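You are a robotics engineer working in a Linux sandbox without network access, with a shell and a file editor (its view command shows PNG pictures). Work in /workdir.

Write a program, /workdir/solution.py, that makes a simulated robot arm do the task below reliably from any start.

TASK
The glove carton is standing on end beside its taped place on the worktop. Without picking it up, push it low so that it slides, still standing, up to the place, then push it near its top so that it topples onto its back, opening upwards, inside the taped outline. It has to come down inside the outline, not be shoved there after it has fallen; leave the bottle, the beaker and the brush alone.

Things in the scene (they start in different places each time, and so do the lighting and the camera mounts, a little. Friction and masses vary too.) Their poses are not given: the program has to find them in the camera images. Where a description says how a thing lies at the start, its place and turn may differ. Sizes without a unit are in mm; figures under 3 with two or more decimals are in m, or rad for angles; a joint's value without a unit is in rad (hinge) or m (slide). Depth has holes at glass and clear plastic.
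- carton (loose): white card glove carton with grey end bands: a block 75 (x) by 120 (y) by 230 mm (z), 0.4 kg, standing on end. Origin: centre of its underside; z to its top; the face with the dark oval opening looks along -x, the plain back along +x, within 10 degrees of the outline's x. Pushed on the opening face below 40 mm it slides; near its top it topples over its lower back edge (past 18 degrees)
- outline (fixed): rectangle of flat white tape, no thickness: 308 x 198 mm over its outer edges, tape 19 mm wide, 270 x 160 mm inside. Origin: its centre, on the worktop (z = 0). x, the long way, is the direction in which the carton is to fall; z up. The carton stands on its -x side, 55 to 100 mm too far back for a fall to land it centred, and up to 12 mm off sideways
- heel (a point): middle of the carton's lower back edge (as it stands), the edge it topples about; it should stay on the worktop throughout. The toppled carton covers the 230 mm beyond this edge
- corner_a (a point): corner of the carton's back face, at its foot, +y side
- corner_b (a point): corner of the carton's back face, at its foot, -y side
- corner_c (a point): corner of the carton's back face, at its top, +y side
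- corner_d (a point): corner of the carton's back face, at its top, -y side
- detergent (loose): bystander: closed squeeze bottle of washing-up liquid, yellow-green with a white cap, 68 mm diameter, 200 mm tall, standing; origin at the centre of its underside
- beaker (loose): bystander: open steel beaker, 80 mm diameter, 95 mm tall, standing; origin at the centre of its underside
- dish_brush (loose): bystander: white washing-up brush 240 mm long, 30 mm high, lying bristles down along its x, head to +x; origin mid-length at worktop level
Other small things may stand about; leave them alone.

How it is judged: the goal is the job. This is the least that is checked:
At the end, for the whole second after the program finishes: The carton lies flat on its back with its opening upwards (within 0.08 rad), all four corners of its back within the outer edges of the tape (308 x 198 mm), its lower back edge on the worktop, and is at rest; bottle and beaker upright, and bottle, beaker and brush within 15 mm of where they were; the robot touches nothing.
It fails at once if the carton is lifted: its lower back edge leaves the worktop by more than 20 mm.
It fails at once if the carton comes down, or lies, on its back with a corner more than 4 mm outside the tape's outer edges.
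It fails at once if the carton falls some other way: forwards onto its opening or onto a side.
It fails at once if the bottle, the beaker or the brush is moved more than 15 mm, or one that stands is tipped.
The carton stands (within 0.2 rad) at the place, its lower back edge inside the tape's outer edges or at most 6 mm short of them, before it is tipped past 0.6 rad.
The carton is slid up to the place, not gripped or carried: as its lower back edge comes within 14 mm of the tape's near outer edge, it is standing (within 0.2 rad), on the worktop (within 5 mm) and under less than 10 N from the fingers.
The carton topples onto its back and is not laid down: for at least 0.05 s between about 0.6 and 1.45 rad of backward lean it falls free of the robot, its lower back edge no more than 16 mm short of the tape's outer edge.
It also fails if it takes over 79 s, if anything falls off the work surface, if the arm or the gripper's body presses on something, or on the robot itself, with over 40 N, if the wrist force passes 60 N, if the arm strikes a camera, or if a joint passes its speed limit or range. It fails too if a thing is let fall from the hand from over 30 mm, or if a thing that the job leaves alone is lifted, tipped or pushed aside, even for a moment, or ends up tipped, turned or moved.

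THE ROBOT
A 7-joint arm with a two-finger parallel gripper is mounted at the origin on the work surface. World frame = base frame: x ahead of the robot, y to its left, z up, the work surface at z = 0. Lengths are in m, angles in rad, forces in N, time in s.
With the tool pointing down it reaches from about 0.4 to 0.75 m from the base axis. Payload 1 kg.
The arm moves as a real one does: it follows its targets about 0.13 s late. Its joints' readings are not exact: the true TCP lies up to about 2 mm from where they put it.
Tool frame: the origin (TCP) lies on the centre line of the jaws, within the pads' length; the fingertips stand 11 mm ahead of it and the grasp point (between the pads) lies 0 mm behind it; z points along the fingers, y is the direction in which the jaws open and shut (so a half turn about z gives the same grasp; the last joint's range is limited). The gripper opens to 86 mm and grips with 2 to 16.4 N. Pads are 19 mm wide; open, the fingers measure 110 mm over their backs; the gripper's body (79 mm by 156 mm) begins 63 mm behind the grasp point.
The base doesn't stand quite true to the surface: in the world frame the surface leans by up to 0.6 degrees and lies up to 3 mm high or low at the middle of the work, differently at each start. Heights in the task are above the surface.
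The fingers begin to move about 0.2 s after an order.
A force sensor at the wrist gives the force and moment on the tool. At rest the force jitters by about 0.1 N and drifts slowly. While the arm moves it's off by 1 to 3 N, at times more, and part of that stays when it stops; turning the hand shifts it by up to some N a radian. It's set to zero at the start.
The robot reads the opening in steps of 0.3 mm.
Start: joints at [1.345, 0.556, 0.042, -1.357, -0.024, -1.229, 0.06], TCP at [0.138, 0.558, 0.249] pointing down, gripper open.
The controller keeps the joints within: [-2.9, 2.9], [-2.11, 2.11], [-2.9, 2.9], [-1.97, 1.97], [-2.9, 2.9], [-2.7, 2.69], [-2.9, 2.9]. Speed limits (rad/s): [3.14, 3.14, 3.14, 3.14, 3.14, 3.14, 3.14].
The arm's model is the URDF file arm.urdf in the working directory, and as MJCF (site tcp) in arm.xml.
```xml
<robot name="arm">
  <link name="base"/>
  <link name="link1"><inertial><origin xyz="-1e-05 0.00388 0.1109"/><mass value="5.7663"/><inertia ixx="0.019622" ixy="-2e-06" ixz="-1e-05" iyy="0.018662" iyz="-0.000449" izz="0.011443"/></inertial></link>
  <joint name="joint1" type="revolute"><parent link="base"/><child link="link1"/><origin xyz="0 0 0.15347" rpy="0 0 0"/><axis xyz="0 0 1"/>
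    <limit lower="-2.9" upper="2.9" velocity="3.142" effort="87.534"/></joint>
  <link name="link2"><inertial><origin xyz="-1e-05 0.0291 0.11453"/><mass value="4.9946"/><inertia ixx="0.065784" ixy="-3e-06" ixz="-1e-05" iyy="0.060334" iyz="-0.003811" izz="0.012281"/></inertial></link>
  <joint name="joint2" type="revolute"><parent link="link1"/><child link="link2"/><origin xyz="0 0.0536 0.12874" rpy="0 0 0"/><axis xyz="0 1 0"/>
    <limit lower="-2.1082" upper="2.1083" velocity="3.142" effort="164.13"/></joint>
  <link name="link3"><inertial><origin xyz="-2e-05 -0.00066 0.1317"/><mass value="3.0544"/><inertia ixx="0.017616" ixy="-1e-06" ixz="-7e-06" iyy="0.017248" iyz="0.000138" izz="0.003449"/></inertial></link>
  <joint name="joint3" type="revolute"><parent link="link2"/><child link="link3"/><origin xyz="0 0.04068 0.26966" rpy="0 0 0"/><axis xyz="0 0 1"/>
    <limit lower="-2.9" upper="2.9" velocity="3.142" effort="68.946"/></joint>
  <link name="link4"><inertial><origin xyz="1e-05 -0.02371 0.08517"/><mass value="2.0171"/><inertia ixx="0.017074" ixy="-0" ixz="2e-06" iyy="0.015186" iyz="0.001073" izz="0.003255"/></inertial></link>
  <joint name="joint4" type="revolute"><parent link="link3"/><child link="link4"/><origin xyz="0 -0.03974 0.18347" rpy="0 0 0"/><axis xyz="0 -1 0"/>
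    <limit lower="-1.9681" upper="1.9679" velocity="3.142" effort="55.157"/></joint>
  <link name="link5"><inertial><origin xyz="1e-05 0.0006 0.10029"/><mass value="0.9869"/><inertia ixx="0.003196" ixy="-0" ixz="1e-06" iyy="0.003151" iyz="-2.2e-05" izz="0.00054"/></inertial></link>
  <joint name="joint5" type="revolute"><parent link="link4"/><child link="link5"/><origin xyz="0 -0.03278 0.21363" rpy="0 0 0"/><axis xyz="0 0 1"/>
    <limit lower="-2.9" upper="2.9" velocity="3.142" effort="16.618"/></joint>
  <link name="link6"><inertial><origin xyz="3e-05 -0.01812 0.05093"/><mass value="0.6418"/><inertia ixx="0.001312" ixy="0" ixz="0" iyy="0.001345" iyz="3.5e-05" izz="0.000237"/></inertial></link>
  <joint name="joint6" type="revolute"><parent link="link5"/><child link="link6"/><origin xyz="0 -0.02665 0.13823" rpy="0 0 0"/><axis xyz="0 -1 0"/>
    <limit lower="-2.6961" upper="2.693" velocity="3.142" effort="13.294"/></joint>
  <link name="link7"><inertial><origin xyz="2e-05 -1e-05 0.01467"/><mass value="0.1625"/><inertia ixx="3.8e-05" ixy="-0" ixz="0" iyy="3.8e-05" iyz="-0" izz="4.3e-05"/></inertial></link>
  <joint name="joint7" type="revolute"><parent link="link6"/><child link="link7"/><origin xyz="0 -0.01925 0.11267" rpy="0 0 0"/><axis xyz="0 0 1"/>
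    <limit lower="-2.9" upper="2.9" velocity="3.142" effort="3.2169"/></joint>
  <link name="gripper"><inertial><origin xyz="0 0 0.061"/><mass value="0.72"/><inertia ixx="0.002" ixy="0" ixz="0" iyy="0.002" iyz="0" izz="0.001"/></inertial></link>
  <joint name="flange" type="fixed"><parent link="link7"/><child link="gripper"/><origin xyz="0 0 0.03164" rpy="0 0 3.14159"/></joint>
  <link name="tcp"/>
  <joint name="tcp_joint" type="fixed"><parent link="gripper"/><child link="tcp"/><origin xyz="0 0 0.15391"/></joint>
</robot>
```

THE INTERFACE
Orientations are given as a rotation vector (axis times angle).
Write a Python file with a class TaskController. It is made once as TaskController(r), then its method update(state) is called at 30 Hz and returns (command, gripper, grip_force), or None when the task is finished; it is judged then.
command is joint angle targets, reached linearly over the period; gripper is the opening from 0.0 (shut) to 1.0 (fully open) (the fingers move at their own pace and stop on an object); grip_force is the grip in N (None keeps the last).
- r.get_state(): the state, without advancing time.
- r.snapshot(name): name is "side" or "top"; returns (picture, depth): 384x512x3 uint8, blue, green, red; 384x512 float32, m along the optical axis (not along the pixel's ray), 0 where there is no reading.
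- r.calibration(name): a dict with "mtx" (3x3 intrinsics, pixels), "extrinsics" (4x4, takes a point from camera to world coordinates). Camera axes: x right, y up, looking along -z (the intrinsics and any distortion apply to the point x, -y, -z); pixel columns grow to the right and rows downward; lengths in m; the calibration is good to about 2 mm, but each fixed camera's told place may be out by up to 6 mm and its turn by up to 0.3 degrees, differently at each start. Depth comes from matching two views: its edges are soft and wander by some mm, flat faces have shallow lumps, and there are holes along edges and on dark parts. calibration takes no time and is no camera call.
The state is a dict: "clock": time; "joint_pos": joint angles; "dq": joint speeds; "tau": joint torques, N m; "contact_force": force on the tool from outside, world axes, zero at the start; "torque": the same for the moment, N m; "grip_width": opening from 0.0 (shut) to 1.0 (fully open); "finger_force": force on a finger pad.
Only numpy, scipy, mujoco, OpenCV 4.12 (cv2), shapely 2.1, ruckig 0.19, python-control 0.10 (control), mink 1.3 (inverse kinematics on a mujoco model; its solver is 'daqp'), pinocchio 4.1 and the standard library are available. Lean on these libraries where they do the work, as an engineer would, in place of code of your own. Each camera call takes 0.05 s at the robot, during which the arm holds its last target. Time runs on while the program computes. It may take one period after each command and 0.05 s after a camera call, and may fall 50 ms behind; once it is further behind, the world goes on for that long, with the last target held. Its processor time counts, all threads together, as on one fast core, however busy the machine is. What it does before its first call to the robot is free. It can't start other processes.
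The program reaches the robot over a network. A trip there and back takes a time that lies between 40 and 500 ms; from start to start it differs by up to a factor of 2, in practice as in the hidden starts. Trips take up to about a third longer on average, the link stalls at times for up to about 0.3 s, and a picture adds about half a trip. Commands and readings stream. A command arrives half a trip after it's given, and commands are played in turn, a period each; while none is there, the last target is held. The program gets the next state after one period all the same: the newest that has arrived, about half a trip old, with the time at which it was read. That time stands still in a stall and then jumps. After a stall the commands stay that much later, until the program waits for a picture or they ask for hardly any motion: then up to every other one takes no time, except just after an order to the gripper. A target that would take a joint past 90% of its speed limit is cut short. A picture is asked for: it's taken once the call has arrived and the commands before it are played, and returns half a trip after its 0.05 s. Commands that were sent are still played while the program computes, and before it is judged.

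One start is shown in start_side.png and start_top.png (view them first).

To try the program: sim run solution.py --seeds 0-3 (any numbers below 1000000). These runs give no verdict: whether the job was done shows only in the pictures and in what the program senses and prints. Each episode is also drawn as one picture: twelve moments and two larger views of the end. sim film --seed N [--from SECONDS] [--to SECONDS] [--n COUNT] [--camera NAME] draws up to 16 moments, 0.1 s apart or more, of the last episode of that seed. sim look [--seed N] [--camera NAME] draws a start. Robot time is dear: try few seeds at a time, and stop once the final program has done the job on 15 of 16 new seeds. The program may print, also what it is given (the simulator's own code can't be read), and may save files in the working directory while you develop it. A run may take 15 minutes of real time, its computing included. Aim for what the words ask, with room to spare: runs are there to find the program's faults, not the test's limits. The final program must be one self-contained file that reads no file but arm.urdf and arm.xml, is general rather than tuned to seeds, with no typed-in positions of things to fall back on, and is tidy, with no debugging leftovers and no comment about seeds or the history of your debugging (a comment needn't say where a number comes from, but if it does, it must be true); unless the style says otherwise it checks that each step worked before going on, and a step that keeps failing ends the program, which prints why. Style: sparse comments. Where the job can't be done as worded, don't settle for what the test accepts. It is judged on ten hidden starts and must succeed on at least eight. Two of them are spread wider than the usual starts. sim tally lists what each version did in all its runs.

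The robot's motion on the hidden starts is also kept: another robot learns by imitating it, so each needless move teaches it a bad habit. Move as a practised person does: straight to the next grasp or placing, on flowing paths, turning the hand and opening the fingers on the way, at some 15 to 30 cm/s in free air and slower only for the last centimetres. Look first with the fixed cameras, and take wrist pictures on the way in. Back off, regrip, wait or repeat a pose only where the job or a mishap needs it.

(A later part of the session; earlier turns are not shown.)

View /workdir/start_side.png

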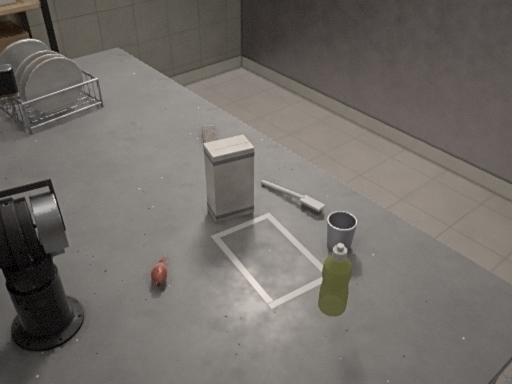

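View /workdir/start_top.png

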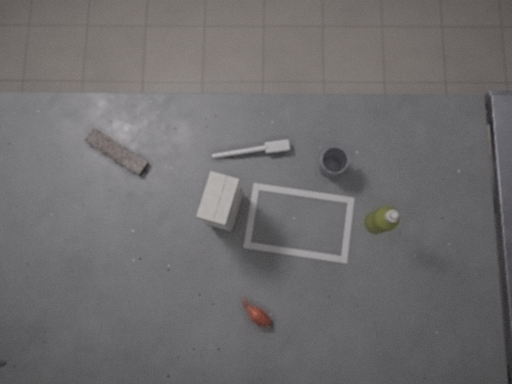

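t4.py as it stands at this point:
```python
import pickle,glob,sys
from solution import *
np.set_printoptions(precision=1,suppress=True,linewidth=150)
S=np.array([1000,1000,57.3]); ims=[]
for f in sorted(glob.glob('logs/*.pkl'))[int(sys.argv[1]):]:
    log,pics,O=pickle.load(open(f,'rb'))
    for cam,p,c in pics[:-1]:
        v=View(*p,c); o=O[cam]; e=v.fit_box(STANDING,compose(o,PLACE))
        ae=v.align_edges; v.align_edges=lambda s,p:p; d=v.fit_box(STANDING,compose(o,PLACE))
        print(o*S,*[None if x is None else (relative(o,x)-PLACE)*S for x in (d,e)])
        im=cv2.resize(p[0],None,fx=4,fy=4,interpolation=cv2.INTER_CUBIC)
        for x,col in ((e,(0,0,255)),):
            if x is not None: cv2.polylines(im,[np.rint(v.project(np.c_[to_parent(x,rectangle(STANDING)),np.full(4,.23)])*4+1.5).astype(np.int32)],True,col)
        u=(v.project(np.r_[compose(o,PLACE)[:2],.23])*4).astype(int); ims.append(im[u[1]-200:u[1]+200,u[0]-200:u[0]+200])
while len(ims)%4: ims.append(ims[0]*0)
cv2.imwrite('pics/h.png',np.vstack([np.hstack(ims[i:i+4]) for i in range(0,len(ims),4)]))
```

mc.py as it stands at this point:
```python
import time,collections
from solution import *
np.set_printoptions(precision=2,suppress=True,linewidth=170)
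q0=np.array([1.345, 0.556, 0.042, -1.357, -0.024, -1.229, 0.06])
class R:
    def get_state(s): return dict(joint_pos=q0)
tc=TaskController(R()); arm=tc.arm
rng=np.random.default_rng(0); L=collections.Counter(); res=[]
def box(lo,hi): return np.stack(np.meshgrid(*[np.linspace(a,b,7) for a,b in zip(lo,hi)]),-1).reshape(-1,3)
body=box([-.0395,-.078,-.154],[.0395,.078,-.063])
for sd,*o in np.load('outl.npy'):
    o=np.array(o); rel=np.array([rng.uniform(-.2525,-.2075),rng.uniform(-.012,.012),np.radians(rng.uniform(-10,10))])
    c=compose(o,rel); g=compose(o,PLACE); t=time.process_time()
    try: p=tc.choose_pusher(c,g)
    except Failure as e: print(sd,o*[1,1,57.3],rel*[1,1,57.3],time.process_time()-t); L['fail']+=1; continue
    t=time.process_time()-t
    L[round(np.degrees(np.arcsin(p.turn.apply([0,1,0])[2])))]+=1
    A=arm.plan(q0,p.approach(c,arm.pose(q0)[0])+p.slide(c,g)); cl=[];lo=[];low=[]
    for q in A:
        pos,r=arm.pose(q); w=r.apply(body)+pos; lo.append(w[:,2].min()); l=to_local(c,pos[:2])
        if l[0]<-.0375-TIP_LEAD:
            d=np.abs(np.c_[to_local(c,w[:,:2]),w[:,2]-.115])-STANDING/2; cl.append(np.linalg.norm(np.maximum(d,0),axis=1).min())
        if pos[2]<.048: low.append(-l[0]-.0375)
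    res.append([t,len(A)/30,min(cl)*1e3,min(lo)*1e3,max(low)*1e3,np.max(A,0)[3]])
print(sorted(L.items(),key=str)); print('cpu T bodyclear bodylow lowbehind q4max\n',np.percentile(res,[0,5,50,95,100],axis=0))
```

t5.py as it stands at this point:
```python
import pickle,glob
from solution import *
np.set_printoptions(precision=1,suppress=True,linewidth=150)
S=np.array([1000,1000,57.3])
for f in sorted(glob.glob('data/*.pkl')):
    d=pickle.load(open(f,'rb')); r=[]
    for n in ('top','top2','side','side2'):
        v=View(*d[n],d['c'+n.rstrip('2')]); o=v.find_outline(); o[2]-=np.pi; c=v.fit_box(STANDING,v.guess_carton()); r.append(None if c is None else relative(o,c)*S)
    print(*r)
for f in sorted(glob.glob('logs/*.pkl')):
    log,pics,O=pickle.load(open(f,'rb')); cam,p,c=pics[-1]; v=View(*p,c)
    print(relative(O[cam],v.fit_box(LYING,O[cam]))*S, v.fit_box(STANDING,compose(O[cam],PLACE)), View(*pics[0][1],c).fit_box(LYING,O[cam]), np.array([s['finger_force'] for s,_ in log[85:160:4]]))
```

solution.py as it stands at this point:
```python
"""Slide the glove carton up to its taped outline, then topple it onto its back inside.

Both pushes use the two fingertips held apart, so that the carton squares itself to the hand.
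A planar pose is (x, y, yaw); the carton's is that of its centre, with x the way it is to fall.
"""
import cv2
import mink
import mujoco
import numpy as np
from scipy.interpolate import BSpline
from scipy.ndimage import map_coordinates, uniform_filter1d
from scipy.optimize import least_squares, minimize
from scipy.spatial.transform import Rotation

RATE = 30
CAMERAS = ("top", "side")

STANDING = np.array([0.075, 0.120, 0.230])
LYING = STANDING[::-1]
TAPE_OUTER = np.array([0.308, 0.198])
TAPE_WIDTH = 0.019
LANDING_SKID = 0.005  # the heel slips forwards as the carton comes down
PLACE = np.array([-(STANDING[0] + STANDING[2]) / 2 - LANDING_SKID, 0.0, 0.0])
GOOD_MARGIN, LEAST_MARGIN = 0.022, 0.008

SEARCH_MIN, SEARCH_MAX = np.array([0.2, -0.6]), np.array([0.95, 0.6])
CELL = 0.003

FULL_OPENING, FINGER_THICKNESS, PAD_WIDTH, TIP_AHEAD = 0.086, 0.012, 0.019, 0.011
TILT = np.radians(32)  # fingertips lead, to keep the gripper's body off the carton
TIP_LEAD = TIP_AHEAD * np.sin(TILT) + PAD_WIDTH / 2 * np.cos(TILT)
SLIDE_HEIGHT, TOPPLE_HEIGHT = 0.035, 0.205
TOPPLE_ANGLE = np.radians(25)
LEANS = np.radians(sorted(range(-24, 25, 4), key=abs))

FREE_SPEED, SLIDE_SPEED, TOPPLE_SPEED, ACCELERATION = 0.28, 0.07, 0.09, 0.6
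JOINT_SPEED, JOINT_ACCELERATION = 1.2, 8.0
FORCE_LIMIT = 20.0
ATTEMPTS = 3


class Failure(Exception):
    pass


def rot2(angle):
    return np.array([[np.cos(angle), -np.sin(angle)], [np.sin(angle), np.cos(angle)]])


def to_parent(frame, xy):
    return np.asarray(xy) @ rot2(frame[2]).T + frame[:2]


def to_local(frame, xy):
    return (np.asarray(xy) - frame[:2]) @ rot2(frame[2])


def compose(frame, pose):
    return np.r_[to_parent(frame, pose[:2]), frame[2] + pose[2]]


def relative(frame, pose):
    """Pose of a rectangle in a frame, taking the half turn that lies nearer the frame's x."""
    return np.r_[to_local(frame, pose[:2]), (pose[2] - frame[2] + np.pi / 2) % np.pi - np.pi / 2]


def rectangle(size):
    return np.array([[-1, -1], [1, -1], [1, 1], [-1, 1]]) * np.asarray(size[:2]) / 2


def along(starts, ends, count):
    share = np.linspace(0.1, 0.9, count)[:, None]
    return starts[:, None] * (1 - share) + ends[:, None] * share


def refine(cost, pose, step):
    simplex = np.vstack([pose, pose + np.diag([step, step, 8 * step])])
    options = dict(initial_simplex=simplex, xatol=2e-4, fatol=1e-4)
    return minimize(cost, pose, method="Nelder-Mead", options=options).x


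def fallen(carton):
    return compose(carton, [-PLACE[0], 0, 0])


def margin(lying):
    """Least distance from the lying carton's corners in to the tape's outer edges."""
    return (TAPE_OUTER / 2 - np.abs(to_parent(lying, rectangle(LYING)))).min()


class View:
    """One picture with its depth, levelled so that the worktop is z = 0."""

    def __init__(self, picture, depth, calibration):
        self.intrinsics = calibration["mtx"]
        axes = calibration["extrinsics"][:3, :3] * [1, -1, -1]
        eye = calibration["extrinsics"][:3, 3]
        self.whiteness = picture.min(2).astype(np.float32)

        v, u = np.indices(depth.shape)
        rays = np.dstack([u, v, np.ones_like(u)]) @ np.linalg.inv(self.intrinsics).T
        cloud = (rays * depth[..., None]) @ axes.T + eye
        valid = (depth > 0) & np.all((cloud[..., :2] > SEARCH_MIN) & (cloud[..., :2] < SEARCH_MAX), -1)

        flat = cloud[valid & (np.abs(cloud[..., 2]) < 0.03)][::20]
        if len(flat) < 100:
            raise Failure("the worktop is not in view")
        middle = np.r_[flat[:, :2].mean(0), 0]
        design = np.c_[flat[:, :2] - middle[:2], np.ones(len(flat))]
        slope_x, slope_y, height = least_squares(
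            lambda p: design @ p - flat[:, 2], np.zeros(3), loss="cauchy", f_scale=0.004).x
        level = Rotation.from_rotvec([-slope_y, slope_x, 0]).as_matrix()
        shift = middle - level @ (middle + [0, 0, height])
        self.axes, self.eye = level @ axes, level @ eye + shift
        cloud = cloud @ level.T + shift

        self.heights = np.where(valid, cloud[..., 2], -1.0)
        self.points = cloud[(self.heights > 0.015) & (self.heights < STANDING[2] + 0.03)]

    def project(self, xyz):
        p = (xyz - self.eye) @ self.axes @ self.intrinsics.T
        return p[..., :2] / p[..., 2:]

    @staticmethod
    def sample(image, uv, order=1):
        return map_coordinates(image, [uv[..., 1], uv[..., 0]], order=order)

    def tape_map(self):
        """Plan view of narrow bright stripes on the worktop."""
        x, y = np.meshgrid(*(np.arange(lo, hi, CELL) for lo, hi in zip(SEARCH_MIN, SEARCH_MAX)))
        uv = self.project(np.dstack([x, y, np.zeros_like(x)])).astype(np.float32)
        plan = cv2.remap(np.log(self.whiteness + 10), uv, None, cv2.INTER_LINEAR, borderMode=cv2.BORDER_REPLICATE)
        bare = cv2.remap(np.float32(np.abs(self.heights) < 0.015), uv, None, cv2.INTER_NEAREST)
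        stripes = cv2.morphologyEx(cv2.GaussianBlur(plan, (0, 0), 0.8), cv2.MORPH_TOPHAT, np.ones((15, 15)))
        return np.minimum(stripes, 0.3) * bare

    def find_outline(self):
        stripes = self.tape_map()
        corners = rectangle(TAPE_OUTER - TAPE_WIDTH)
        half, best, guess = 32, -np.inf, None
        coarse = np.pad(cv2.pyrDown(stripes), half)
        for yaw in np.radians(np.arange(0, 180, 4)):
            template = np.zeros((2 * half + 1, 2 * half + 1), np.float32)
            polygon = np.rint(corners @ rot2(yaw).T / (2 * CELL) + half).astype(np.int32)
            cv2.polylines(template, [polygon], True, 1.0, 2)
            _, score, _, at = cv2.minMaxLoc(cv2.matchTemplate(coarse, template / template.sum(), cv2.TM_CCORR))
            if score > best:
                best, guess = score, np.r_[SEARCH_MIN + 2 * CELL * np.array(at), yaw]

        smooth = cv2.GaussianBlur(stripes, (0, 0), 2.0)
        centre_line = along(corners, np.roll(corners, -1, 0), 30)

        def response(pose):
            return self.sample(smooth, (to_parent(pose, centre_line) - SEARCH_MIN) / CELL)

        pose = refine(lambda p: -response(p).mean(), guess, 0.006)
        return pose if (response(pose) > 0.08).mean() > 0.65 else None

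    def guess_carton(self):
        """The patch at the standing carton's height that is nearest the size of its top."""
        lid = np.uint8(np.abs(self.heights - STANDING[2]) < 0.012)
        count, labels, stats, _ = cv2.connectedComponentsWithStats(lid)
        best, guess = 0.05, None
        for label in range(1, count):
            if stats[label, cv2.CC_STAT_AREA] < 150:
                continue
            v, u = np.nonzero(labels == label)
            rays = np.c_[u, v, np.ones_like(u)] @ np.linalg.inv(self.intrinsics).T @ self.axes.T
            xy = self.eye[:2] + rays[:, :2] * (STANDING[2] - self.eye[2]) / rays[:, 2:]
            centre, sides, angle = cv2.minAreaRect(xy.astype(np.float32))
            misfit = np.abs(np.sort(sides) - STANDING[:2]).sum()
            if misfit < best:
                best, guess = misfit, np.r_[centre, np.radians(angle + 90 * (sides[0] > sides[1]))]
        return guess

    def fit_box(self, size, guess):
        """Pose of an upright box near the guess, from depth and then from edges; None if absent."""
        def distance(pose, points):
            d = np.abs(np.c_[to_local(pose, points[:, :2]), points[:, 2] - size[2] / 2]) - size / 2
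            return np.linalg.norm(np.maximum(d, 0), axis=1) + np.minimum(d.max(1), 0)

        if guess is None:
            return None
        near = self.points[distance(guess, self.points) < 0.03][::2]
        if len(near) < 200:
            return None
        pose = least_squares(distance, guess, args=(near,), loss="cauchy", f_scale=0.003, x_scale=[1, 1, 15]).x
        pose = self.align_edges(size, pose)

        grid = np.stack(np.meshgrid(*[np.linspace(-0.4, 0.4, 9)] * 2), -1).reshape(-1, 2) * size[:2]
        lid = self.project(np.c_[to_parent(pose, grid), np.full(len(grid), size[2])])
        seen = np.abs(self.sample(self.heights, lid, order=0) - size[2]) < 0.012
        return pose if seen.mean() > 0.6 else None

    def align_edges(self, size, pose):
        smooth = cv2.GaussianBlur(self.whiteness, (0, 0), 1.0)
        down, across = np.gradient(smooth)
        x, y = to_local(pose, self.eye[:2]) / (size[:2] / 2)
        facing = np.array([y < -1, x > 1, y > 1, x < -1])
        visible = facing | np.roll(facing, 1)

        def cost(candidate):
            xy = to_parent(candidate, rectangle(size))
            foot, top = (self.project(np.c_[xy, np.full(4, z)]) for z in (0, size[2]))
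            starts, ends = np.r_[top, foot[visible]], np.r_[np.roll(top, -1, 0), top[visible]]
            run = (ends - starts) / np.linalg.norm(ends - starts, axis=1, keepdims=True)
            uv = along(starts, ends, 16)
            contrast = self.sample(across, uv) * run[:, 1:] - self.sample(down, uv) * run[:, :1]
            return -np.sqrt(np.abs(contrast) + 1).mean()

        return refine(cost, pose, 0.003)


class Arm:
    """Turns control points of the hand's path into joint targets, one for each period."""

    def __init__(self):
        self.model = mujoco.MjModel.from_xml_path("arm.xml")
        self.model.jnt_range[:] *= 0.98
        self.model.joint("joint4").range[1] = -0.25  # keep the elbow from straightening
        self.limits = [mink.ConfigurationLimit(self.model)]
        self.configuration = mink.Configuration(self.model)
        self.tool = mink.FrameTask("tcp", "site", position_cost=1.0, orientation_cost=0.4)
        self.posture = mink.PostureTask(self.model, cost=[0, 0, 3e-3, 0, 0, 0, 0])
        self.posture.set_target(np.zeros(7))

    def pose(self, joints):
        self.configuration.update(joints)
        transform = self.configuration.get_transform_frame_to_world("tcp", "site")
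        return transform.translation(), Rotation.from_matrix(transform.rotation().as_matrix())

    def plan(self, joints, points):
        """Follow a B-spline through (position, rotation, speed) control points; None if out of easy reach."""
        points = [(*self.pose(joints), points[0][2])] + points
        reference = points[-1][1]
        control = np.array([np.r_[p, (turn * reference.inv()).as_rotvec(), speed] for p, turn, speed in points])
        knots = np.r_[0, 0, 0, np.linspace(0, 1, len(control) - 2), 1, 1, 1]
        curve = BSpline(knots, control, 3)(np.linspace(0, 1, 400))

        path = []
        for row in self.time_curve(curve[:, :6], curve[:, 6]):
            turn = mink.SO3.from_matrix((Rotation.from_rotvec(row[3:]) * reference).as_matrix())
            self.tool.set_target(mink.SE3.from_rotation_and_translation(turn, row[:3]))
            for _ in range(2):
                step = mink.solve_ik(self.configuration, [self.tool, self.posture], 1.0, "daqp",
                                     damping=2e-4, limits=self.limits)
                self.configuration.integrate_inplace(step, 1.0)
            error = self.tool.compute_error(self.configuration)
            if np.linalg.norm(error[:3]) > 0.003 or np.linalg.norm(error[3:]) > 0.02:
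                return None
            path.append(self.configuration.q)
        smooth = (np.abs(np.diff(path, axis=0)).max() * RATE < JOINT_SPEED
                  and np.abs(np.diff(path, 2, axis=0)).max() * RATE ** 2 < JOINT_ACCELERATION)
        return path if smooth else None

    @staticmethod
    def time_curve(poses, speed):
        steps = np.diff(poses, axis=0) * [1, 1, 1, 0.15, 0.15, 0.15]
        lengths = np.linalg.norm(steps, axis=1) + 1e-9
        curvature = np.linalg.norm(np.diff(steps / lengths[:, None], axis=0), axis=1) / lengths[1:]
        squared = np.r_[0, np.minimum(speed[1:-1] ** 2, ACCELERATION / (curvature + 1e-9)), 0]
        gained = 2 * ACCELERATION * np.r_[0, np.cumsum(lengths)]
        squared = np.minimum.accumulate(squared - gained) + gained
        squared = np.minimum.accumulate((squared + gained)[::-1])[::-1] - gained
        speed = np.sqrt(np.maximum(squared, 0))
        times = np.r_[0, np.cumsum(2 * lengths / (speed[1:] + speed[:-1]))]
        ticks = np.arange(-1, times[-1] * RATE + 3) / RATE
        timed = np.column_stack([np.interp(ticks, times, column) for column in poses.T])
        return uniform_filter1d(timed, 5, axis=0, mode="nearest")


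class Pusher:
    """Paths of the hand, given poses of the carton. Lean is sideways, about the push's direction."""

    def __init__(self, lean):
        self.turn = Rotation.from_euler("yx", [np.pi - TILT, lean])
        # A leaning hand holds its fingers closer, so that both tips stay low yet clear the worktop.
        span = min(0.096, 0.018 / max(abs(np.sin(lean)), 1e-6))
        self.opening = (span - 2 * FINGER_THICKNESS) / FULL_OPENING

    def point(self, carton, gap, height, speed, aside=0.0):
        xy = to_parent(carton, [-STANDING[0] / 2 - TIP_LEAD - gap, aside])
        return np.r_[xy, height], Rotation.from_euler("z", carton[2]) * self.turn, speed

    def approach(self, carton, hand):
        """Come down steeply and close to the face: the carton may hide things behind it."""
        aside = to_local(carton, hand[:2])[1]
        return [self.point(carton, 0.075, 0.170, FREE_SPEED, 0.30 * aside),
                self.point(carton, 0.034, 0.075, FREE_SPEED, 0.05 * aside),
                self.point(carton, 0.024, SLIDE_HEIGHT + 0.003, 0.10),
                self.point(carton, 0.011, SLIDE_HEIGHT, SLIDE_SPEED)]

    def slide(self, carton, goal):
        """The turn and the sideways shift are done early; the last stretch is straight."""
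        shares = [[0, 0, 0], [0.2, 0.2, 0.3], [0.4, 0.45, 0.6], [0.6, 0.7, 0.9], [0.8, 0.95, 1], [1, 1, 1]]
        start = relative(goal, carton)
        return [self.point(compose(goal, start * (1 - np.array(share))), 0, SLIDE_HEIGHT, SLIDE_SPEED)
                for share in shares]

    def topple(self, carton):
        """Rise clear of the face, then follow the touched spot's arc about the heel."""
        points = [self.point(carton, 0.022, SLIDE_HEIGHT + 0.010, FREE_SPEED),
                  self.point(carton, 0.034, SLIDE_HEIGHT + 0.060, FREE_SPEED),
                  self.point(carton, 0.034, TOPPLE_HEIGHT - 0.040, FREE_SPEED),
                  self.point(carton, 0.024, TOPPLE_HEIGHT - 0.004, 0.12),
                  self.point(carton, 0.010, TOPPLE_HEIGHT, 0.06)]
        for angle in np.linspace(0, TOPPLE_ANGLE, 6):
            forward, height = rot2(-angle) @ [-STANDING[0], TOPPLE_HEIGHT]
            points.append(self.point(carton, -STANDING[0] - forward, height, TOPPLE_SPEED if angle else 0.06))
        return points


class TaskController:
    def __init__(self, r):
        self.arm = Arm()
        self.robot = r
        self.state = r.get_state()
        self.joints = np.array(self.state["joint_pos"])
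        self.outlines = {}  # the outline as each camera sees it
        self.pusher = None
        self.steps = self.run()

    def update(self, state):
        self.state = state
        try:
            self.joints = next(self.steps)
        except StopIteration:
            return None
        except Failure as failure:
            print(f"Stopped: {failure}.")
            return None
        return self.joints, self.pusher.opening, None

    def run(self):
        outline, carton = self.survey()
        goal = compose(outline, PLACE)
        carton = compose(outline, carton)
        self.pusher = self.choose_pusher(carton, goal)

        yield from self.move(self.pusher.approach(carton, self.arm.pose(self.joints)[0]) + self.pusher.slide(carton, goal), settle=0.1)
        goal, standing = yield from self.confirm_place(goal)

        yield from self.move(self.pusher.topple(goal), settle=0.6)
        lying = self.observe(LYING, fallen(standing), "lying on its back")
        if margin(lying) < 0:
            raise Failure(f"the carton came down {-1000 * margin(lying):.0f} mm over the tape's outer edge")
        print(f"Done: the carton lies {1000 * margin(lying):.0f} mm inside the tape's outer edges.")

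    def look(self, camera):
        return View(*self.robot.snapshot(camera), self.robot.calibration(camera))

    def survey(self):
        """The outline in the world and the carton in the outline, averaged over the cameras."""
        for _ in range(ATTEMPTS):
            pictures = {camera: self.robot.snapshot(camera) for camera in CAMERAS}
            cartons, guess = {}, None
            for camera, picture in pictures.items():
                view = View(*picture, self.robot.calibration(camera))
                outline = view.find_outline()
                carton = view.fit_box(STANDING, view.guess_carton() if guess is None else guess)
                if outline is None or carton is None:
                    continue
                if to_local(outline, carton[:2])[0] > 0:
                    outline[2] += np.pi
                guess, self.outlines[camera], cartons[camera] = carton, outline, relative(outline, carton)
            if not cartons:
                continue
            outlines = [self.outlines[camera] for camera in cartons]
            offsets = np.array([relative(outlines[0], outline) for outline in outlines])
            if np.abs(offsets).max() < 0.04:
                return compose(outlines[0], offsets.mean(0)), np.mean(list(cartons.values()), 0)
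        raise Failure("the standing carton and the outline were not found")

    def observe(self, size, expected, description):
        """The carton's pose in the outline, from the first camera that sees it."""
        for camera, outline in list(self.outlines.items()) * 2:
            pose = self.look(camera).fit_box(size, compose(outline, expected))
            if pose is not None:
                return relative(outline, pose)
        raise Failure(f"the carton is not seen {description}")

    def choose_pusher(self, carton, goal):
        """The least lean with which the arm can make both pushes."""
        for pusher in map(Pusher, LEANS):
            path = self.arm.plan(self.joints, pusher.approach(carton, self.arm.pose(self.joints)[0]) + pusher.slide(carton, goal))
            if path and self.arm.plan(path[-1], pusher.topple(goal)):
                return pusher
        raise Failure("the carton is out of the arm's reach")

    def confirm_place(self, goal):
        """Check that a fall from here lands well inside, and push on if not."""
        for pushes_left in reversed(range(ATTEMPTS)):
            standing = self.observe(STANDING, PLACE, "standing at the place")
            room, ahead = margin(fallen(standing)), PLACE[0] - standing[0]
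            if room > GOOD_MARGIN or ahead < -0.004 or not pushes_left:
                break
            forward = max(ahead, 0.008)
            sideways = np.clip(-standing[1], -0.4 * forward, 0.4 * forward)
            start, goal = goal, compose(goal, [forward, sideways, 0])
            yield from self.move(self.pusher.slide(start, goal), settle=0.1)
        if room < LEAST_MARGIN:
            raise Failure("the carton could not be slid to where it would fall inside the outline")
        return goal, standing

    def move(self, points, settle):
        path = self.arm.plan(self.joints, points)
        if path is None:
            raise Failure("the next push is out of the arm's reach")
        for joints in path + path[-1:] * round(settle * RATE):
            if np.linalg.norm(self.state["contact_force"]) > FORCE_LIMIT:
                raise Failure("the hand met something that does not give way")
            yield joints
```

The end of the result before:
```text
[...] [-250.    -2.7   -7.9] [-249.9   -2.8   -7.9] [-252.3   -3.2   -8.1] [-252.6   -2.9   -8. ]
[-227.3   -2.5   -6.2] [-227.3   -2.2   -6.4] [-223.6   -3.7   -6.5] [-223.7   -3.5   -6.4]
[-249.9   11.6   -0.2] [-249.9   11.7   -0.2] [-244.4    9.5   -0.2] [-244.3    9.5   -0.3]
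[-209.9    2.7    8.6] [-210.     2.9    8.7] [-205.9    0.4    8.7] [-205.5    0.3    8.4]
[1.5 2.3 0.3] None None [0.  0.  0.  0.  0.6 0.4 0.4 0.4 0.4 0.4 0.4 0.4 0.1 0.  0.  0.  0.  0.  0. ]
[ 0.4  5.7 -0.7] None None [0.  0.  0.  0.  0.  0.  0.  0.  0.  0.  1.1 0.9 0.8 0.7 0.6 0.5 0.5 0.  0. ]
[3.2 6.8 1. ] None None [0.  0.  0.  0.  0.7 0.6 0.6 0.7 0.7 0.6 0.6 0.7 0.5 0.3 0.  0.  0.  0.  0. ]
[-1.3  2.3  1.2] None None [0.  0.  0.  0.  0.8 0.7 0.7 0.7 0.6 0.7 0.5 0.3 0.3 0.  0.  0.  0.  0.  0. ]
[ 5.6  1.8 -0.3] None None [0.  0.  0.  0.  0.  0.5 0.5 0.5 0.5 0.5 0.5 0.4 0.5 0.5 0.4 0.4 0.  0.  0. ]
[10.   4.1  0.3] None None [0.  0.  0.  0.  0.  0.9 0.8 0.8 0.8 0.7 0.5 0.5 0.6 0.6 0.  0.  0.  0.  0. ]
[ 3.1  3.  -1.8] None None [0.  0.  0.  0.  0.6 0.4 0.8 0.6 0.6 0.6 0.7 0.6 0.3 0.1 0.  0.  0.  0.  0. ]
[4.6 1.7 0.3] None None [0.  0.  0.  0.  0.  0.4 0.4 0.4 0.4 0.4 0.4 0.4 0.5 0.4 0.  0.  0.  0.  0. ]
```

```bash
cd /workdir; cat > t6.py <<'E'
import pickle,glob
from solution import *
np.set_printoptions(precision=1,suppress=True,linewidth=190)
arm=Arm()
for f in sorted(glob.glob('logs/*.pkl')):
    log,pics,O=pickle.load(open(f,'rb')); o=O['top']
    t=np.array([s['clock'] for s,q in log]); k=np.nonzero(np.diff(t)>.25)[0][1]
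    def y(q):
        p,r=arm.pose(q); a=r.apply([0,1,0]); return (np.degrees(np.arctan2(a[1],a[0])-o[2])-90+90)%180-90
    print(o[:2]*1000,np.array([y(s['joint_pos']) for s,_ in log[k-30:k+5:4]]), np.array([np.r_[to_local(o,arm.pose(s['joint_pos'])[0][:2]),arm.pose(s['joint_pos'])[0][2]] for s,_ in log[k+1:k+2]])*1000, [s['torque'].round(2) for s,_ in log[k-3:k-2]])
log,pics,O=pickle.load(open(sorted(glob.glob('logs/*.pkl'))[5],'rb')); ims=[]
for cam,p,c in pics[:2]:
    v=View(*p,c); o=O[cam]
    x,y=np.meshgrid(np.arange(-.24,-.08,.0003),np.arange(.09,-.09,-.0003))
    uv=v.project(np.dstack([to_parent(o,np.dstack([x,y])),x*0+.23])).astype('f4')
    im=cv2.remap(p[0],uv,None,cv2.INTER_CUBIC); im[::50]//=2; im[:,::50]//=2; ims.append(im)
cv2.imwrite('pics/h.png',np.hstack(ims))
E
python3 t6.py
```

View /workdir/pics/h.png

```text
[648.1  81.8] [-1.2 -0.9 -0.8 -0.5 -0.3 -0.2 -0.2 -0.2 -0.2] [[-198.5    3.1   32.3]] [array([0.5, 0.2, 0. ])]
[ 583.4 -156.8] [-6.9 -5.9 -4.6 -3.4 -2.  -1.  -0.4 -0.2 -0.1] [[-203.5    2.3   32.3]] [array([ 0.6, -0.1, -0. ])]
[581.2 -21.9] [-7.9 -6.7 -5.3 -4.  -2.4 -1.2 -0.2  0.2  0.1] [[-200.     2.1   35.6]] [array([ 0.8, -0. ,  0.1])]
[537.7  40.1] [-3.5 -3.3 -2.9 -2.1 -1.5 -0.7 -0.3  0.2 -0. ] [[-209.3    4.3   34.8]] [array([ 0.6, -0.1,  0.1])]
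[568.1 -22.8] [ 2.9  2.4  1.9  1.3  0.9  0.5  0.3  0.1 -0.3] [[-208.8    0.3   35.1]] [array([ 0.6, -0.1,  0. ])]
[577.8  41.6] [ 1.7  1.9  1.7  1.6  1.2  0.8  0.6  0.5 -0.1] [[-207.1   -0.2   34.1]] [array([ 0.6, -0. ,  0. ])]
[ 533.  -155.8] [ 8.1  7.2  5.8  4.3  2.9  1.6  0.7  0.1 -0.1] [[-209.3    7.3   33.3]] [array([ 0.4,  0.1, -0. ])]
[582.7 -30.3] [ 0.5  0.5  0.4  0.4  0.3  0.2  0.1  0.  -0.1] [[-204.6    3.    36.2]] [array([ 0.5, -0. ,  0. ])]
```

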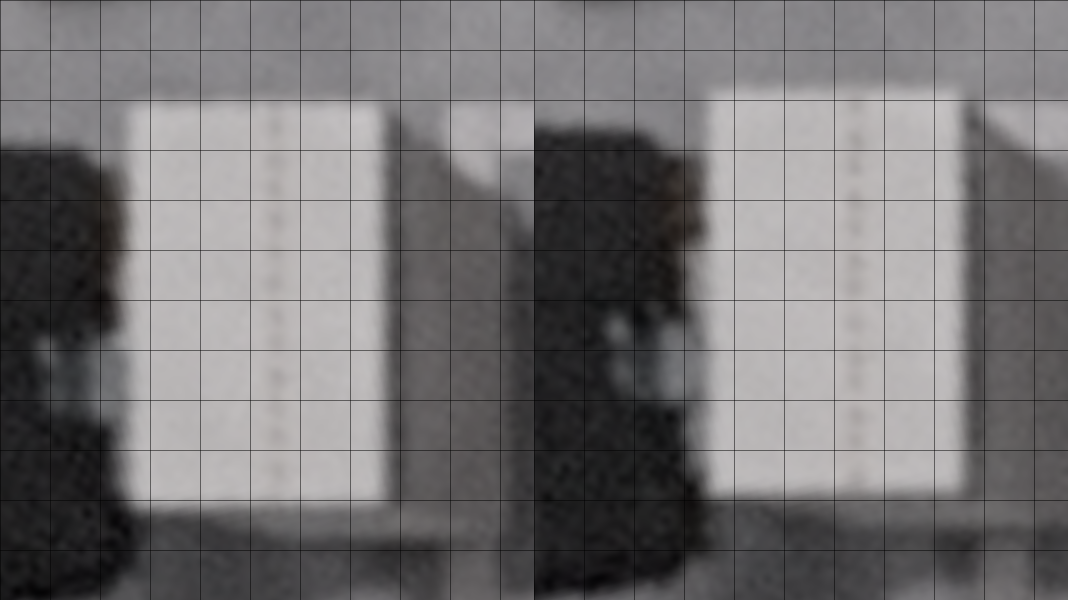

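```bash
cd /workdir; cat > t7.py <<'E'
import pickle,glob,solution
from solution import *
np.set_printoptions(precision=2,suppress=True,linewidth=190)
S=np.array([1000,1000,57.3])
log,pics,O=pickle.load(open(sorted(glob.glob('logs/*.pkl'))[5],'rb'))
cam,p,c=pics[0]; v=View(*p,c); o=O[cam]
def spy(cost,pose,step):
    for a in np.arange(-5,4):
        r=minimize(lambda x:cost(np.r_[x,o[2]+np.radians(a)]),pose[:2],method='Nelder-Mead',options=dict(initial_simplex=pose[:2]+[[0,0],[.003,0],[0,.003]],xatol=1e-4))
        print(a,r.fun,(relative(o,np.r_[r.x,0])-PLACE)[:2]*1000)
    return pose
solution.refine=spy
e=v.fit_box(STANDING,compose(o,PLACE))
e=compose(o,PLACE+[-.005,0,0])
im=cv2.resize(p[0],None,fx=8,fy=8,interpolation=cv2.INTER_CUBIC)
xy=to_parent(e,rectangle(STANDING)); F,T=[np.rint(v.project(np.c_[xy,np.full(4,z)])*8+3.5).astype(np.int32) for z in (0,.23)]
cv2.polylines(im,[T],True,(0,0,255))
for a,b in zip(F,T): cv2.line(im,a,b,(0,255,0))
u=T.mean(0).astype(int); cv2.imwrite('pics/h.png',im[u[1]-350:u[1]+400,u[0]-400:u[0]+400])
E
python3 t7.py
```

View /workdir/pics/h.png

```text
-5 -4.222910670542851 [-6.99 -1.78]
-4 -4.256125009468446 [-6.66 -1.95]
-3 -4.265781778865302 [-6.64 -1.82]
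-2 -4.2466749741020555 [-6.49 -1.37]
-1 -4.232220007360189 [-6.46 -1.09]
0 -4.220641086521118 [-6.02 -0.7 ]
1 -4.20404530903057 [-6.42 -0.49]
2 -4.165497699251985 [-6.33 -0.41]
3 -4.103811914796601 [-6.56 -0.62]
```

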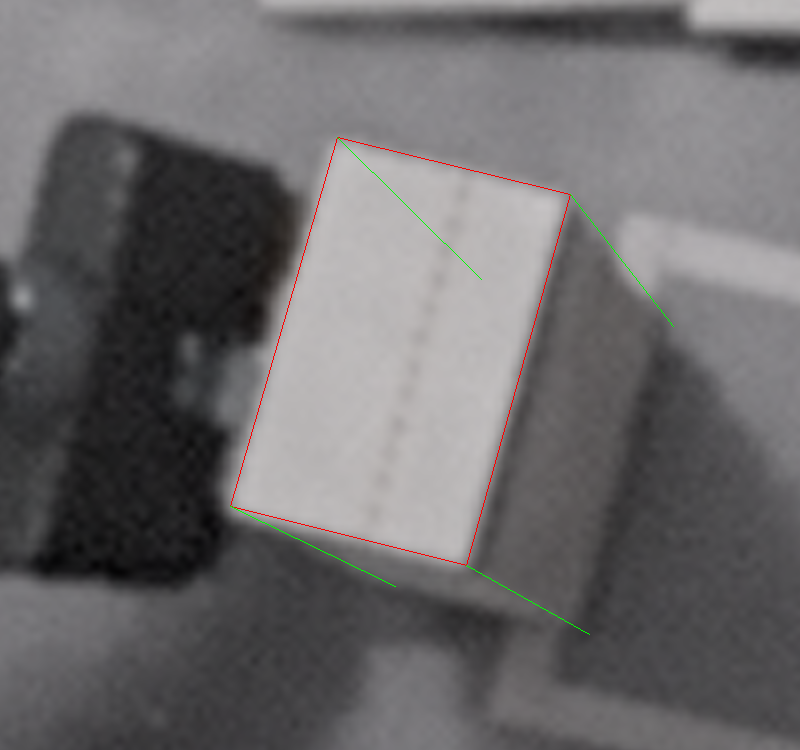

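```bash
cd /workdir; python3 - <<'E'
s=open('solution.py').read()
a=s.index("    def align_edges"); b=s.index("class Arm:")
s=s[:a]+'''    def align_edges(self, size, pose):
        """Fit the rim of the box's top to the sharpest steps in brightness beside it."""
        def rim(candidate):
            corners = self.project(np.c_[to_parent(candidate, rectangle(size)), np.full(4, size[2])])
            return along_sides(corners, 16)

        smooth = cv2.GaussianBlur(self.whiteness, (0, 0), 1.0)
        offsets = np.linspace(-3, 3, 25)
        for _ in range(2):
            uv = rim(pose)
            normals = (uv[:, -1:] - uv[:, :1]) @ rot2(np.pi / 2)
            normals /= np.linalg.norm(normals, axis=-1, keepdims=True)
            across = uv + offsets[:, None, None, None] * normals
            steps = np.abs(self.sample(smooth, across + normals) - self.sample(smooth, across - normals))
            edges = uv + offsets[steps.argmax(0)][..., None] * normals
            weights = np.minimum(steps.max(0) / 20, 1)
            pose = least_squares(lambda p: (weights * ((rim(p) - edges) * normals).sum(-1)).ravel(),
                                 pose, loss="soft_l1", x_scale=[1, 1, 15]).x
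        return pose


'''+s[b:]
a=s.index("def along("); b=s.index("def fallen")
s=s[:a]+'''def along_sides(corners, count):
    share = np.linspace(0.1, 0.9, count)[:, None]
    return corners[:, None] * (1 - share) + np.roll(corners, -1, 0)[:, None] * share


'''+s[b:]
s=s.replace("along(corners, np.roll(corners, -1, 0), 30)","along_sides(corners, 30)")
s=s.replace('''        pose = refine(lambda p: -response(p).mean(), guess, 0.006)
''','''        options = dict(initial_simplex=np.vstack([guess, guess + np.diag([0.006, 0.006, 0.05])]), xatol=2e-4)
        pose = minimize(lambda p: -response(p).mean(), guess, method="Nelder-Mead", options=options).x
''')
s=s.replace("GOOD_MARGIN, LEAST_MARGIN = 0.022, 0.008","GOOD_MARGIN, LEAST_MARGIN = TAPE_WIDTH, 0.008")
open('solution.py','w').write(s)
E
python3 t4.py 0; python3 t5.py | cut -c1-100
```

```text
[648.1  81.8 285.6] [ 1.6  2.4 -0.7] [ 1.1  0.6 -0.1]
[ 583.4 -156.8  255.6] [ 2.3  2.2 -0.9] [ 0.9  2.8 -0. ]
[581.2 -21.9 259.9] [7.  6.7 2.1] [7.1 1.  0.7]
[537.7  40.1 254.3] [-2.9  0.7 -2.5] [-2.4 -0.3  0.2]
[568.1 -22.8 253.2] [ 4.5  2.9 -1.6] [ 2.9  1.3 -0.4]
[577.8  41.6 257.4] [-6.5 -1.5 -3.3] [-6.3 -1.3  0.4]
[577.8  41.6 257.4] [ 9.3  3.7 -2.1] [7.  2.7 0.2]
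[ 533.  -155.8  286.7] [-7.4  3.   2.3] [2.6 3.5 0.4]
[582.7 -30.3 257.9] [2.3 4.8 1.5] [2.1 2.  0.7]
[-238.    -1.6   -1.6] [-238.1   -1.9   -1.7] [-239.5   -9.8   -2.4] [-239.5   -9.6   -3.4]
[-225.8    3.8   -7.9] [-225.8    4.1   -8.1] [-223.4    3.    -7.9] [-223.2    2.9   -7.9]
[-216.2   10.7    4.2] [-216.2   10.5    4.3] [-216.4    7.2    2.6] [-216.4    6.4    2.9]
[-247.6   -1.6   -6.1] [-247.5   -1.4   -6. ] [-246.6   -4.    -7.3] [-245.7   -3.5   -6.9]
[-250.1   -2.8   -8.3] [-250.1   -2.9   -8.2] [-252.5   -3.8   -8.7] [-252.7   -3.3   -8.6]
[-227.2   -2.7   -5.9] [-227.3   -2.3   -6. ] [-223.9   -4.5   -6.8] [-224.2   -4.3   -6.9]
[-249.5   11.8    2. ] [-249.5   11.9    2.1] [-237.     6.6    1.5] [-237.8    6.7    0.6]
[-209.2    0.1    7.2] [-209.3    0.2    7.1] [-204.9   -4.1    7.6] [-204.9   -4.     7.3]
[ 1.9 -3.6  0.3] None None [0.  0.  0.  0.  0.6 0.4 0.4 0.4 0.4 0.4 0.4 0.4 0.1 0.  0.  0.  0.  0.  
[0.2 2.6 0. ] None None [0.  0.  0.  0.  0.  0.  0.  0.  0.  0.  1.1 0.9 0.8 0.7 0.6 0.5 0.5 0.  0. 
[ 3.7  1.2 -0. ] None None [0.  0.  0.  0.  0.7 0.6 0.6 0.7 0.7 0.6 0.6 0.7 0.5 0.3 0.  0.  0.  0.  
[-1.1  0.4  0.4] None None [0.  0.  0.  0.  0.8 0.7 0.7 0.7 0.6 0.7 0.5 0.3 0.3 0.  0.  0.  0.  0.  
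[ 5.4  0.3 -0.2] None None [0.  0.  0.  0.  0.  0.5 0.5 0.5 0.5 0.5 0.5 0.4 0.5 0.5 0.4 0.4 0.  0.  
[9.9 1.5 0.3] None None [0.  0.  0.  0.  0.  0.9 0.8 0.8 0.8 0.7 0.5 0.5 0.6 0.6 0.  0.  0.  0.  0. 
[ 3.1  1.6 -1.1] None None [0.  0.  0.  0.  0.6 0.4 0.8 0.6 0.6 0.6 0.7 0.6 0.3 0.1 0.  0.  0.  0.  
[4.8 0.5 0.2] None None [0.  0.  0.  0.  0.  0.4 0.4 0.4 0.4 0.4 0.4 0.4 0.5 0.4 0.  0.  0.  0.  0.
```

```bash
cd /workdir; python3 - <<'E'
s=open('solution.py').read()
s=s.replace('''        pose = self.align_edges(size, pose)
''','''        if self.axes[2, 2] < -0.85:  # seen aslant, the end bands pass for the rim
            pose = self.align_edges(size, pose)
''')
a=s.index("    def survey"); b=s.index("    def observe")
s=s[:a]+'''    def survey(self):
        """The outline in the world, averaged over the cameras that agree, and the carton in the outline."""
        for _ in range(ATTEMPTS):
            views = {camera: self.look(camera) for camera in CAMERAS}
            found = {camera: view.find_outline() for camera, view in views.items()}
            found = {camera: outline for camera, outline in found.items() if outline is not None}
            for camera, outline in found.items():
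                carton = views[camera].fit_box(STANDING, views[camera].guess_carton())
                if carton is None:
                    continue
                if to_local(outline, carton[:2])[0] > 0:
                    outline = compose(outline, [0, 0, np.pi])
                carton = relative(outline, carton)
                if np.any(np.abs(carton - PLACE) > START_SPREAD):
                    continue
                offsets = {name: relative(outline, other) for name, other in found.items()}
                offsets = {name: offset for name, offset in offsets.items() if np.abs(offset).max() < 0.04}
                self.outlines = {name: compose(outline, offset) for name, offset in offsets.items()}
                return compose(outline, np.mean(list(offsets.values()), 0)), carton
        raise Failure("no carton was found standing behind a taped outline")

'''+s[b:]
s=s.replace("GOOD_MARGIN, LEAST","START_SPREAD = np.array([0.25, 0.08, 0.6])\nGOOD_MARGIN, LEAST")
s=s.replace("        self.posture.set_target(np.zeros(7))\n","")
s=s.replace("        path = []\n","        self.posture.set_target(joints)\n        path = []\n")
s=s.replace('''        outline, carton = self.survey()
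        goal = compose(outline, PLACE)
        carton = compose(outline, carton)
        self.pusher = self.choose_pusher(carton, goal)

        yield from self.move(self.pusher.approach(carton, self.arm.pose(self.joints)[0]) + self.pusher.slide(carton, goal), settle=0.1)
''','''        outline, start = self.survey()
        carton, goal = compose(outline, start), compose(outline, PLACE)
        hand, _ = self.arm.pose(self.joints)
        self.pusher = self.choose_pusher(hand, carton, goal)

        yield from self.move(self.pusher.approach(hand, carton) + self.pusher.slide(carton, goal), settle=0.1)
''')
s=s.replace("def choose_pusher(self, carton, goal)","def choose_pusher(self, hand, carton, goal)")
s=s.replace("pusher.approach(carton, self.arm.pose(self.joints)[0])","pusher.approach(hand, carton)")
s=s.replace("def approach(self, carton, hand)","def approach(self, hand, carton)")
s=s.replace('"""Follow a B-spline through (position, rotation, speed) control points; None if out of easy reach."""','"""Follow the B-spline of (position, rotation, speed) control points; None if out of easy reach."""')
s=s.replace('''def fallen(carton):
''','''def fallen(carton):
    """Where the standing carton would lie after toppling."""
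''')
open('solution.py','w').write(s)
m=open('mc.py').read().replace("choose_pusher(c,g)","choose_pusher(arm.pose(q0)[0],c,g)").replace("approach(c,arm.pose(q0)[0])","approach(arm.pose(q0)[0],c)")
open('mc.py','w').write(m)
E
OMP_NUM_THREADS=1 python3 mc.py
cat > t8.py <<'E'
import pickle,glob
from solution import *
np.set_printoptions(precision=1,suppress=True,linewidth=150)
S=np.array([1000,1000,57.3])
for f in sorted(glob.glob('data/*.pkl')):
    d=pickle.load(open(f,'rb')); r=[]
    for blind in (None,'top','side'):
        class R:
            def get_state(s): return d['s0']
            def snapshot(s,n): return (d[n][0]*0,d[n][1]) if n==blind else d[n]
            def calibration(s,n): return d['c'+n]
        try: o,c=TaskController(R()).survey(); r+=[o*S,c*S]
        except Failure as e: r.append(e)
    print(*r)
E
python3 t8.py; sed -n '/^class Arm/,$p' solution.py
```

```text
[(-4, 4), (0, 289), (12, 1), (24, 1), (4, 4), (8, 1)]
cpu T bodyclear bodylow lowbehind q4max
 [[ 0.03  3.33 13.37 32.96 37.22 -1.36]
 [ 0.03  3.63 13.67 67.49 37.44 -1.36]
 [ 0.04  4.12 14.64 67.5  38.26 -1.31]
 [ 0.04  4.63 15.82 67.5  39.12 -0.56]
 [ 0.19  5.   16.03 67.5  39.23 -0.25]]
[651.   79.5 285.5] [-238.    -1.6   -1.6] [653.9  77.1 285.3] [-237.8   -2.1    0.1] [648.1  81.8 285.6] [-238.    -1.6   -1.6]
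[ 584.9 -155.3  255.5] [-225.8    3.8   -7.9] [ 586.5 -153.7  255.4] [-222.6    5.5   -6.8] [ 583.3 -156.8  255.6] [-225.8    3.8   -7.9]
[582.6 -87.6 253.4] [-216.2   10.7    4.2] [582.5 -85.1 253.5] [-215.    10.1    2.8] [582.7 -90.1 253.2] [-216.2   10.7    4.2]
[455.2 -29.4 272.8] [-247.6   -1.6   -6.1] [457.3 -26.8 272.7] [-247.2   -0.2   -8.8] [453.  -32.1 272.9] [-247.6   -1.6   -6.1]
[459.   -5.8 262.6] [-250.1   -2.8   -8.3] [459.9  -2.3 262.7] [-251.1   -0.    -9.5] [458.1  -9.4 262.4] [-250.1   -2.8   -8.3]
[484.1 -87.8 255.4] [-227.2   -2.7   -5.9] [484.6 -88.  255.4] [-225.4    0.4   -5.9] [483.6 -87.5 255.4] [-227.2   -2.7   -5.9]
[584.1 -31.1 257.8] [-249.5   11.8    2. ] [585.6 -31.8 257.7] [-247.8   12.9    3. ] [582.7 -30.3 257.9] [-249.5   11.8    2. ]
[517.3   2.5 254.2] [-209.2    0.1    7.2] [514.7   5.5 254.2] [-206.8    3.1   11.1] [519.8  -0.6 254.3] [-209.2    0.1    7.2]
class Arm:
    """Turns control points of the hand's path into joint targets, one for each period."""

    def __init__(self):
        self.model = mujoco.MjModel.from_xml_path("arm.xml")
        self.model.jnt_range[:] *= 0.98
        self.model.joint("joint4").range[1] = -0.25  # keep the elbow from straightening
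        self.limits = [mink.ConfigurationLimit(self.model)]
        self.configuration = mink.Configuration(self.model)
        self.tool = mink.FrameTask("tcp", "site", position_cost=1.0, orientation_cost=0.4)
        self.posture = mink.PostureTask(self.model, cost=[0, 0, 3e-3, 0, 0, 0, 0])

    def pose(self, joints):
        self.configuration.update(joints)
        transform = self.configuration.get_transform_frame_to_world("tcp", "site")
        return transform.translation(), Rotation.from_matrix(transform.rotation().as_matrix())

    def plan(self, joints, points):
        """Follow the B-spline of (position, rotation, speed) control points; None if out of easy reach."""
        points = [(*self.pose(joints), points[0][2])] + points
        reference = points[-1][1]
        control = np.array([np.r_[p, (turn * reference.inv()).as_rotvec(), speed] for p, turn, speed in points])
        knots = np.r_[0, 0, 0, np.linspace(0, 1, len(control) - 2), 1, 1, 1]
        curve = BSpline(knots, control, 3)(np.linspace(0, 1, 400))

        self.posture.set_target(joints)
        path = []
        for row in self.time_curve(curve[:, :6], curve[:, 6]):
            turn = mink.SO3.from_matrix((Rotation.from_rotvec(row[3:]) * reference).as_matrix())
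            self.tool.set_target(mink.SE3.from_rotation_and_translation(turn, row[:3]))
            for _ in range(2):
                step = mink.solve_ik(self.configuration, [self.tool, self.posture], 1.0, "daqp",
                                     damping=2e-4, limits=self.limits)
                self.configuration.integrate_inplace(step, 1.0)
            error = self.tool.compute_error(self.configuration)
            if np.linalg.norm(error[:3]) > 0.003 or np.linalg.norm(error[3:]) > 0.02:
                return None
            path.append(self.configuration.q)
        smooth = (np.abs(np.diff(path, axis=0)).max() * RATE < JOINT_SPEED
                  and np.abs(np.diff(path, 2, axis=0)).max() * RATE ** 2 < JOINT_ACCELERATION)
        return path if smooth else None

    @staticmethod
    def time_curve(poses, speed):
        steps = np.diff(poses, axis=0) * [1, 1, 1, 0.15, 0.15, 0.15]
        lengths = np.linalg.norm(steps, axis=1) + 1e-9
        curvature = np.linalg.norm(np.diff(steps / lengths[:, None], axis=0), axis=1) / lengths[1:]
        squared = np.r_[0, np.minimum(speed[1:-1] ** 2, ACCELERATION / (curvature + 1e-9)), 0]
        gained = 2 * ACCELERATION * np.r_[0, np.cumsum(lengths)]
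        squared = np.minimum.accumulate(squared - gained) + gained
        squared = np.minimum.accumulate((squared + gained)[::-1])[::-1] - gained
        speed = np.sqrt(np.maximum(squared, 0))
        times = np.r_[0, np.cumsum(2 * lengths / (speed[1:] + speed[:-1]))]
        ticks = np.arange(-1, times[-1] * RATE + 3) / RATE
        timed = np.column_stack([np.interp(ticks, times, column) for column in poses.T])
        return uniform_filter1d(timed, 5, axis=0, mode="nearest")


class Pusher:
    """Paths of the hand, given poses of the carton. Lean is sideways, about the push's direction."""

    def __init__(self, lean):
        self.turn = Rotation.from_euler("yx", [np.pi - TILT, lean])
        # A leaning hand holds its fingers closer, so that both tips stay low yet clear the worktop.
        span = min(0.096, 0.018 / max(abs(np.sin(lean)), 1e-6))
        self.opening = (span - 2 * FINGER_THICKNESS) / FULL_OPENING

    def point(self, carton, gap, height, speed, aside=0.0):
        xy = to_parent(carton, [-STANDING[0] / 2 - TIP_LEAD - gap, aside])
        return np.r_[xy, height], Rotation.from_euler("z", carton[2]) * self.turn, speed

    def approach(self, hand, carton):
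        """Come down steeply and close to the face: the carton may hide things behind it."""
        aside = to_local(carton, hand[:2])[1]
        return [self.point(carton, 0.075, 0.170, FREE_SPEED, 0.30 * aside),
                self.point(carton, 0.034, 0.075, FREE_SPEED, 0.05 * aside),
                self.point(carton, 0.024, SLIDE_HEIGHT + 0.003, 0.10),
                self.point(carton, 0.011, SLIDE_HEIGHT, SLIDE_SPEED)]

    def slide(self, carton, goal):
        """The turn and the sideways shift are done early; the last stretch is straight."""
        shares = [[0, 0, 0], [0.2, 0.2, 0.3], [0.4, 0.45, 0.6], [0.6, 0.7, 0.9], [0.8, 0.95, 1], [1, 1, 1]]
        start = relative(goal, carton)
        return [self.point(compose(goal, start * (1 - np.array(share))), 0, SLIDE_HEIGHT, SLIDE_SPEED)
                for share in shares]

    def topple(self, carton):
        """Rise clear of the face, then follow the touched spot's arc about the heel."""
        points = [self.point(carton, 0.022, SLIDE_HEIGHT + 0.010, FREE_SPEED),
                  self.point(carton, 0.034, SLIDE_HEIGHT + 0.060, FREE_SPEED),
                  self.point(carton, 0.034, TOPPLE_HEIGHT - 0.040, FREE_SPEED),
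                  self.point(carton, 0.024, TOPPLE_HEIGHT - 0.004, 0.12),
                  self.point(carton, 0.010, TOPPLE_HEIGHT, 0.06)]
        for angle in np.linspace(0, TOPPLE_ANGLE, 6):
            forward, height = rot2(-angle) @ [-STANDING[0], TOPPLE_HEIGHT]
            points.append(self.point(carton, -STANDING[0] - forward, height, TOPPLE_SPEED if angle else 0.06))
        return points


class TaskController:
    def __init__(self, r):
        self.arm = Arm()
        self.robot = r
        self.state = r.get_state()
        self.joints = np.array(self.state["joint_pos"])
        self.outlines = {}  # the outline as each camera sees it
        self.pusher = None
        self.steps = self.run()

    def update(self, state):
        self.state = state
        try:
            self.joints = next(self.steps)
        except StopIteration:
            return None
        except Failure as failure:
            print(f"Stopped: {failure}.")
            return None
        return self.joints, self.pusher.opening, None

    def run(self):
        outline, start = self.survey()
        carton, goal = compose(outline, start), compose(outline, PLACE)
        hand, _ = self.arm.pose(self.joints)
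        self.pusher = self.choose_pusher(hand, carton, goal)

        yield from self.move(self.pusher.approach(hand, carton) + self.pusher.slide(carton, goal), settle=0.1)
        goal, standing = yield from self.confirm_place(goal)

        yield from self.move(self.pusher.topple(goal), settle=0.6)
        lying = self.observe(LYING, fallen(standing), "lying on its back")
        if margin(lying) < 0:
            raise Failure(f"the carton came down {-1000 * margin(lying):.0f} mm over the tape's outer edge")
        print(f"Done: the carton lies {1000 * margin(lying):.0f} mm inside the tape's outer edges.")

    def look(self, camera):
        return View(*self.robot.snapshot(camera), self.robot.calibration(camera))

    def survey(self):
        """The outline in the world, averaged over the cameras that agree, and the carton in the outline."""
        for _ in range(ATTEMPTS):
            views = {camera: self.look(camera) for camera in CAMERAS}
            found = {camera: view.find_outline() for camera, view in views.items()}
            found = {camera: outline for camera, outline in found.items() if outline is not None}
            for camera, outline in found.items():
                carton = views[camera].fit_box(STANDING, views[camera].guess_carton())
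                if carton is None:
                    continue
                if to_local(outline, carton[:2])[0] > 0:
                    outline = compose(outline, [0, 0, np.pi])
                carton = relative(outline, carton)
                if np.any(np.abs(carton - PLACE) > START_SPREAD):
                    continue
                offsets = {name: relative(outline, other) for name, other in found.items()}
                offsets = {name: offset for name, offset in offsets.items() if np.abs(offset).max() < 0.04}
                self.outlines = {name: compose(outline, offset) for name, offset in offsets.items()}
                return compose(outline, np.mean(list(offsets.values()), 0)), carton
        raise Failure("no carton was found standing behind a taped outline")

    def observe(self, size, expected, description):
        """The carton's pose in the outline, from the first camera that sees it."""
        for camera, outline in list(self.outlines.items()) * 2:
            pose = self.look(camera).fit_box(size, compose(outline, expected))
            if pose is not None:
                return relative(outline, pose)
        raise Failure(f"the carton is not seen {description}")

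    def choose_pusher(self, hand, carton, goal):
        """The least lean with which the arm can make both pushes."""
        for pusher in map(Pusher, LEANS):
            path = self.arm.plan(self.joints, pusher.approach(hand, carton) + pusher.slide(carton, goal))
            if path and self.arm.plan(path[-1], pusher.topple(goal)):
                return pusher
        raise Failure("the carton is out of the arm's reach")

    def confirm_place(self, goal):
        """Check that a fall from here lands well inside, and push on if not."""
        for pushes_left in reversed(range(ATTEMPTS)):
            standing = self.observe(STANDING, PLACE, "standing at the place")
            room, ahead = margin(fallen(standing)), PLACE[0] - standing[0]
            if room > GOOD_MARGIN or ahead < -0.004 or not pushes_left:
                break
            forward = max(ahead, 0.008)
            sideways = np.clip(-standing[1], -0.4 * forward, 0.4 * forward)
            start, goal = goal, compose(goal, [forward, sideways, 0])
            yield from self.move(self.pusher.slide(start, goal), settle=0.1)
        if room < LEAST_MARGIN:
            raise Failure("the carton could not be slid to where it would fall inside the outline")
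        return goal, standing

    def move(self, points, settle):
        path = self.arm.plan(self.joints, points)
        if path is None:
            raise Failure("the next push is out of the arm's reach")
        for joints in path + path[-1:] * round(settle * RATE):
            if np.linalg.norm(self.state["contact_force"]) > FORCE_LIMIT:
                raise Failure("the hand met something that does not give way")
            yield joints
```

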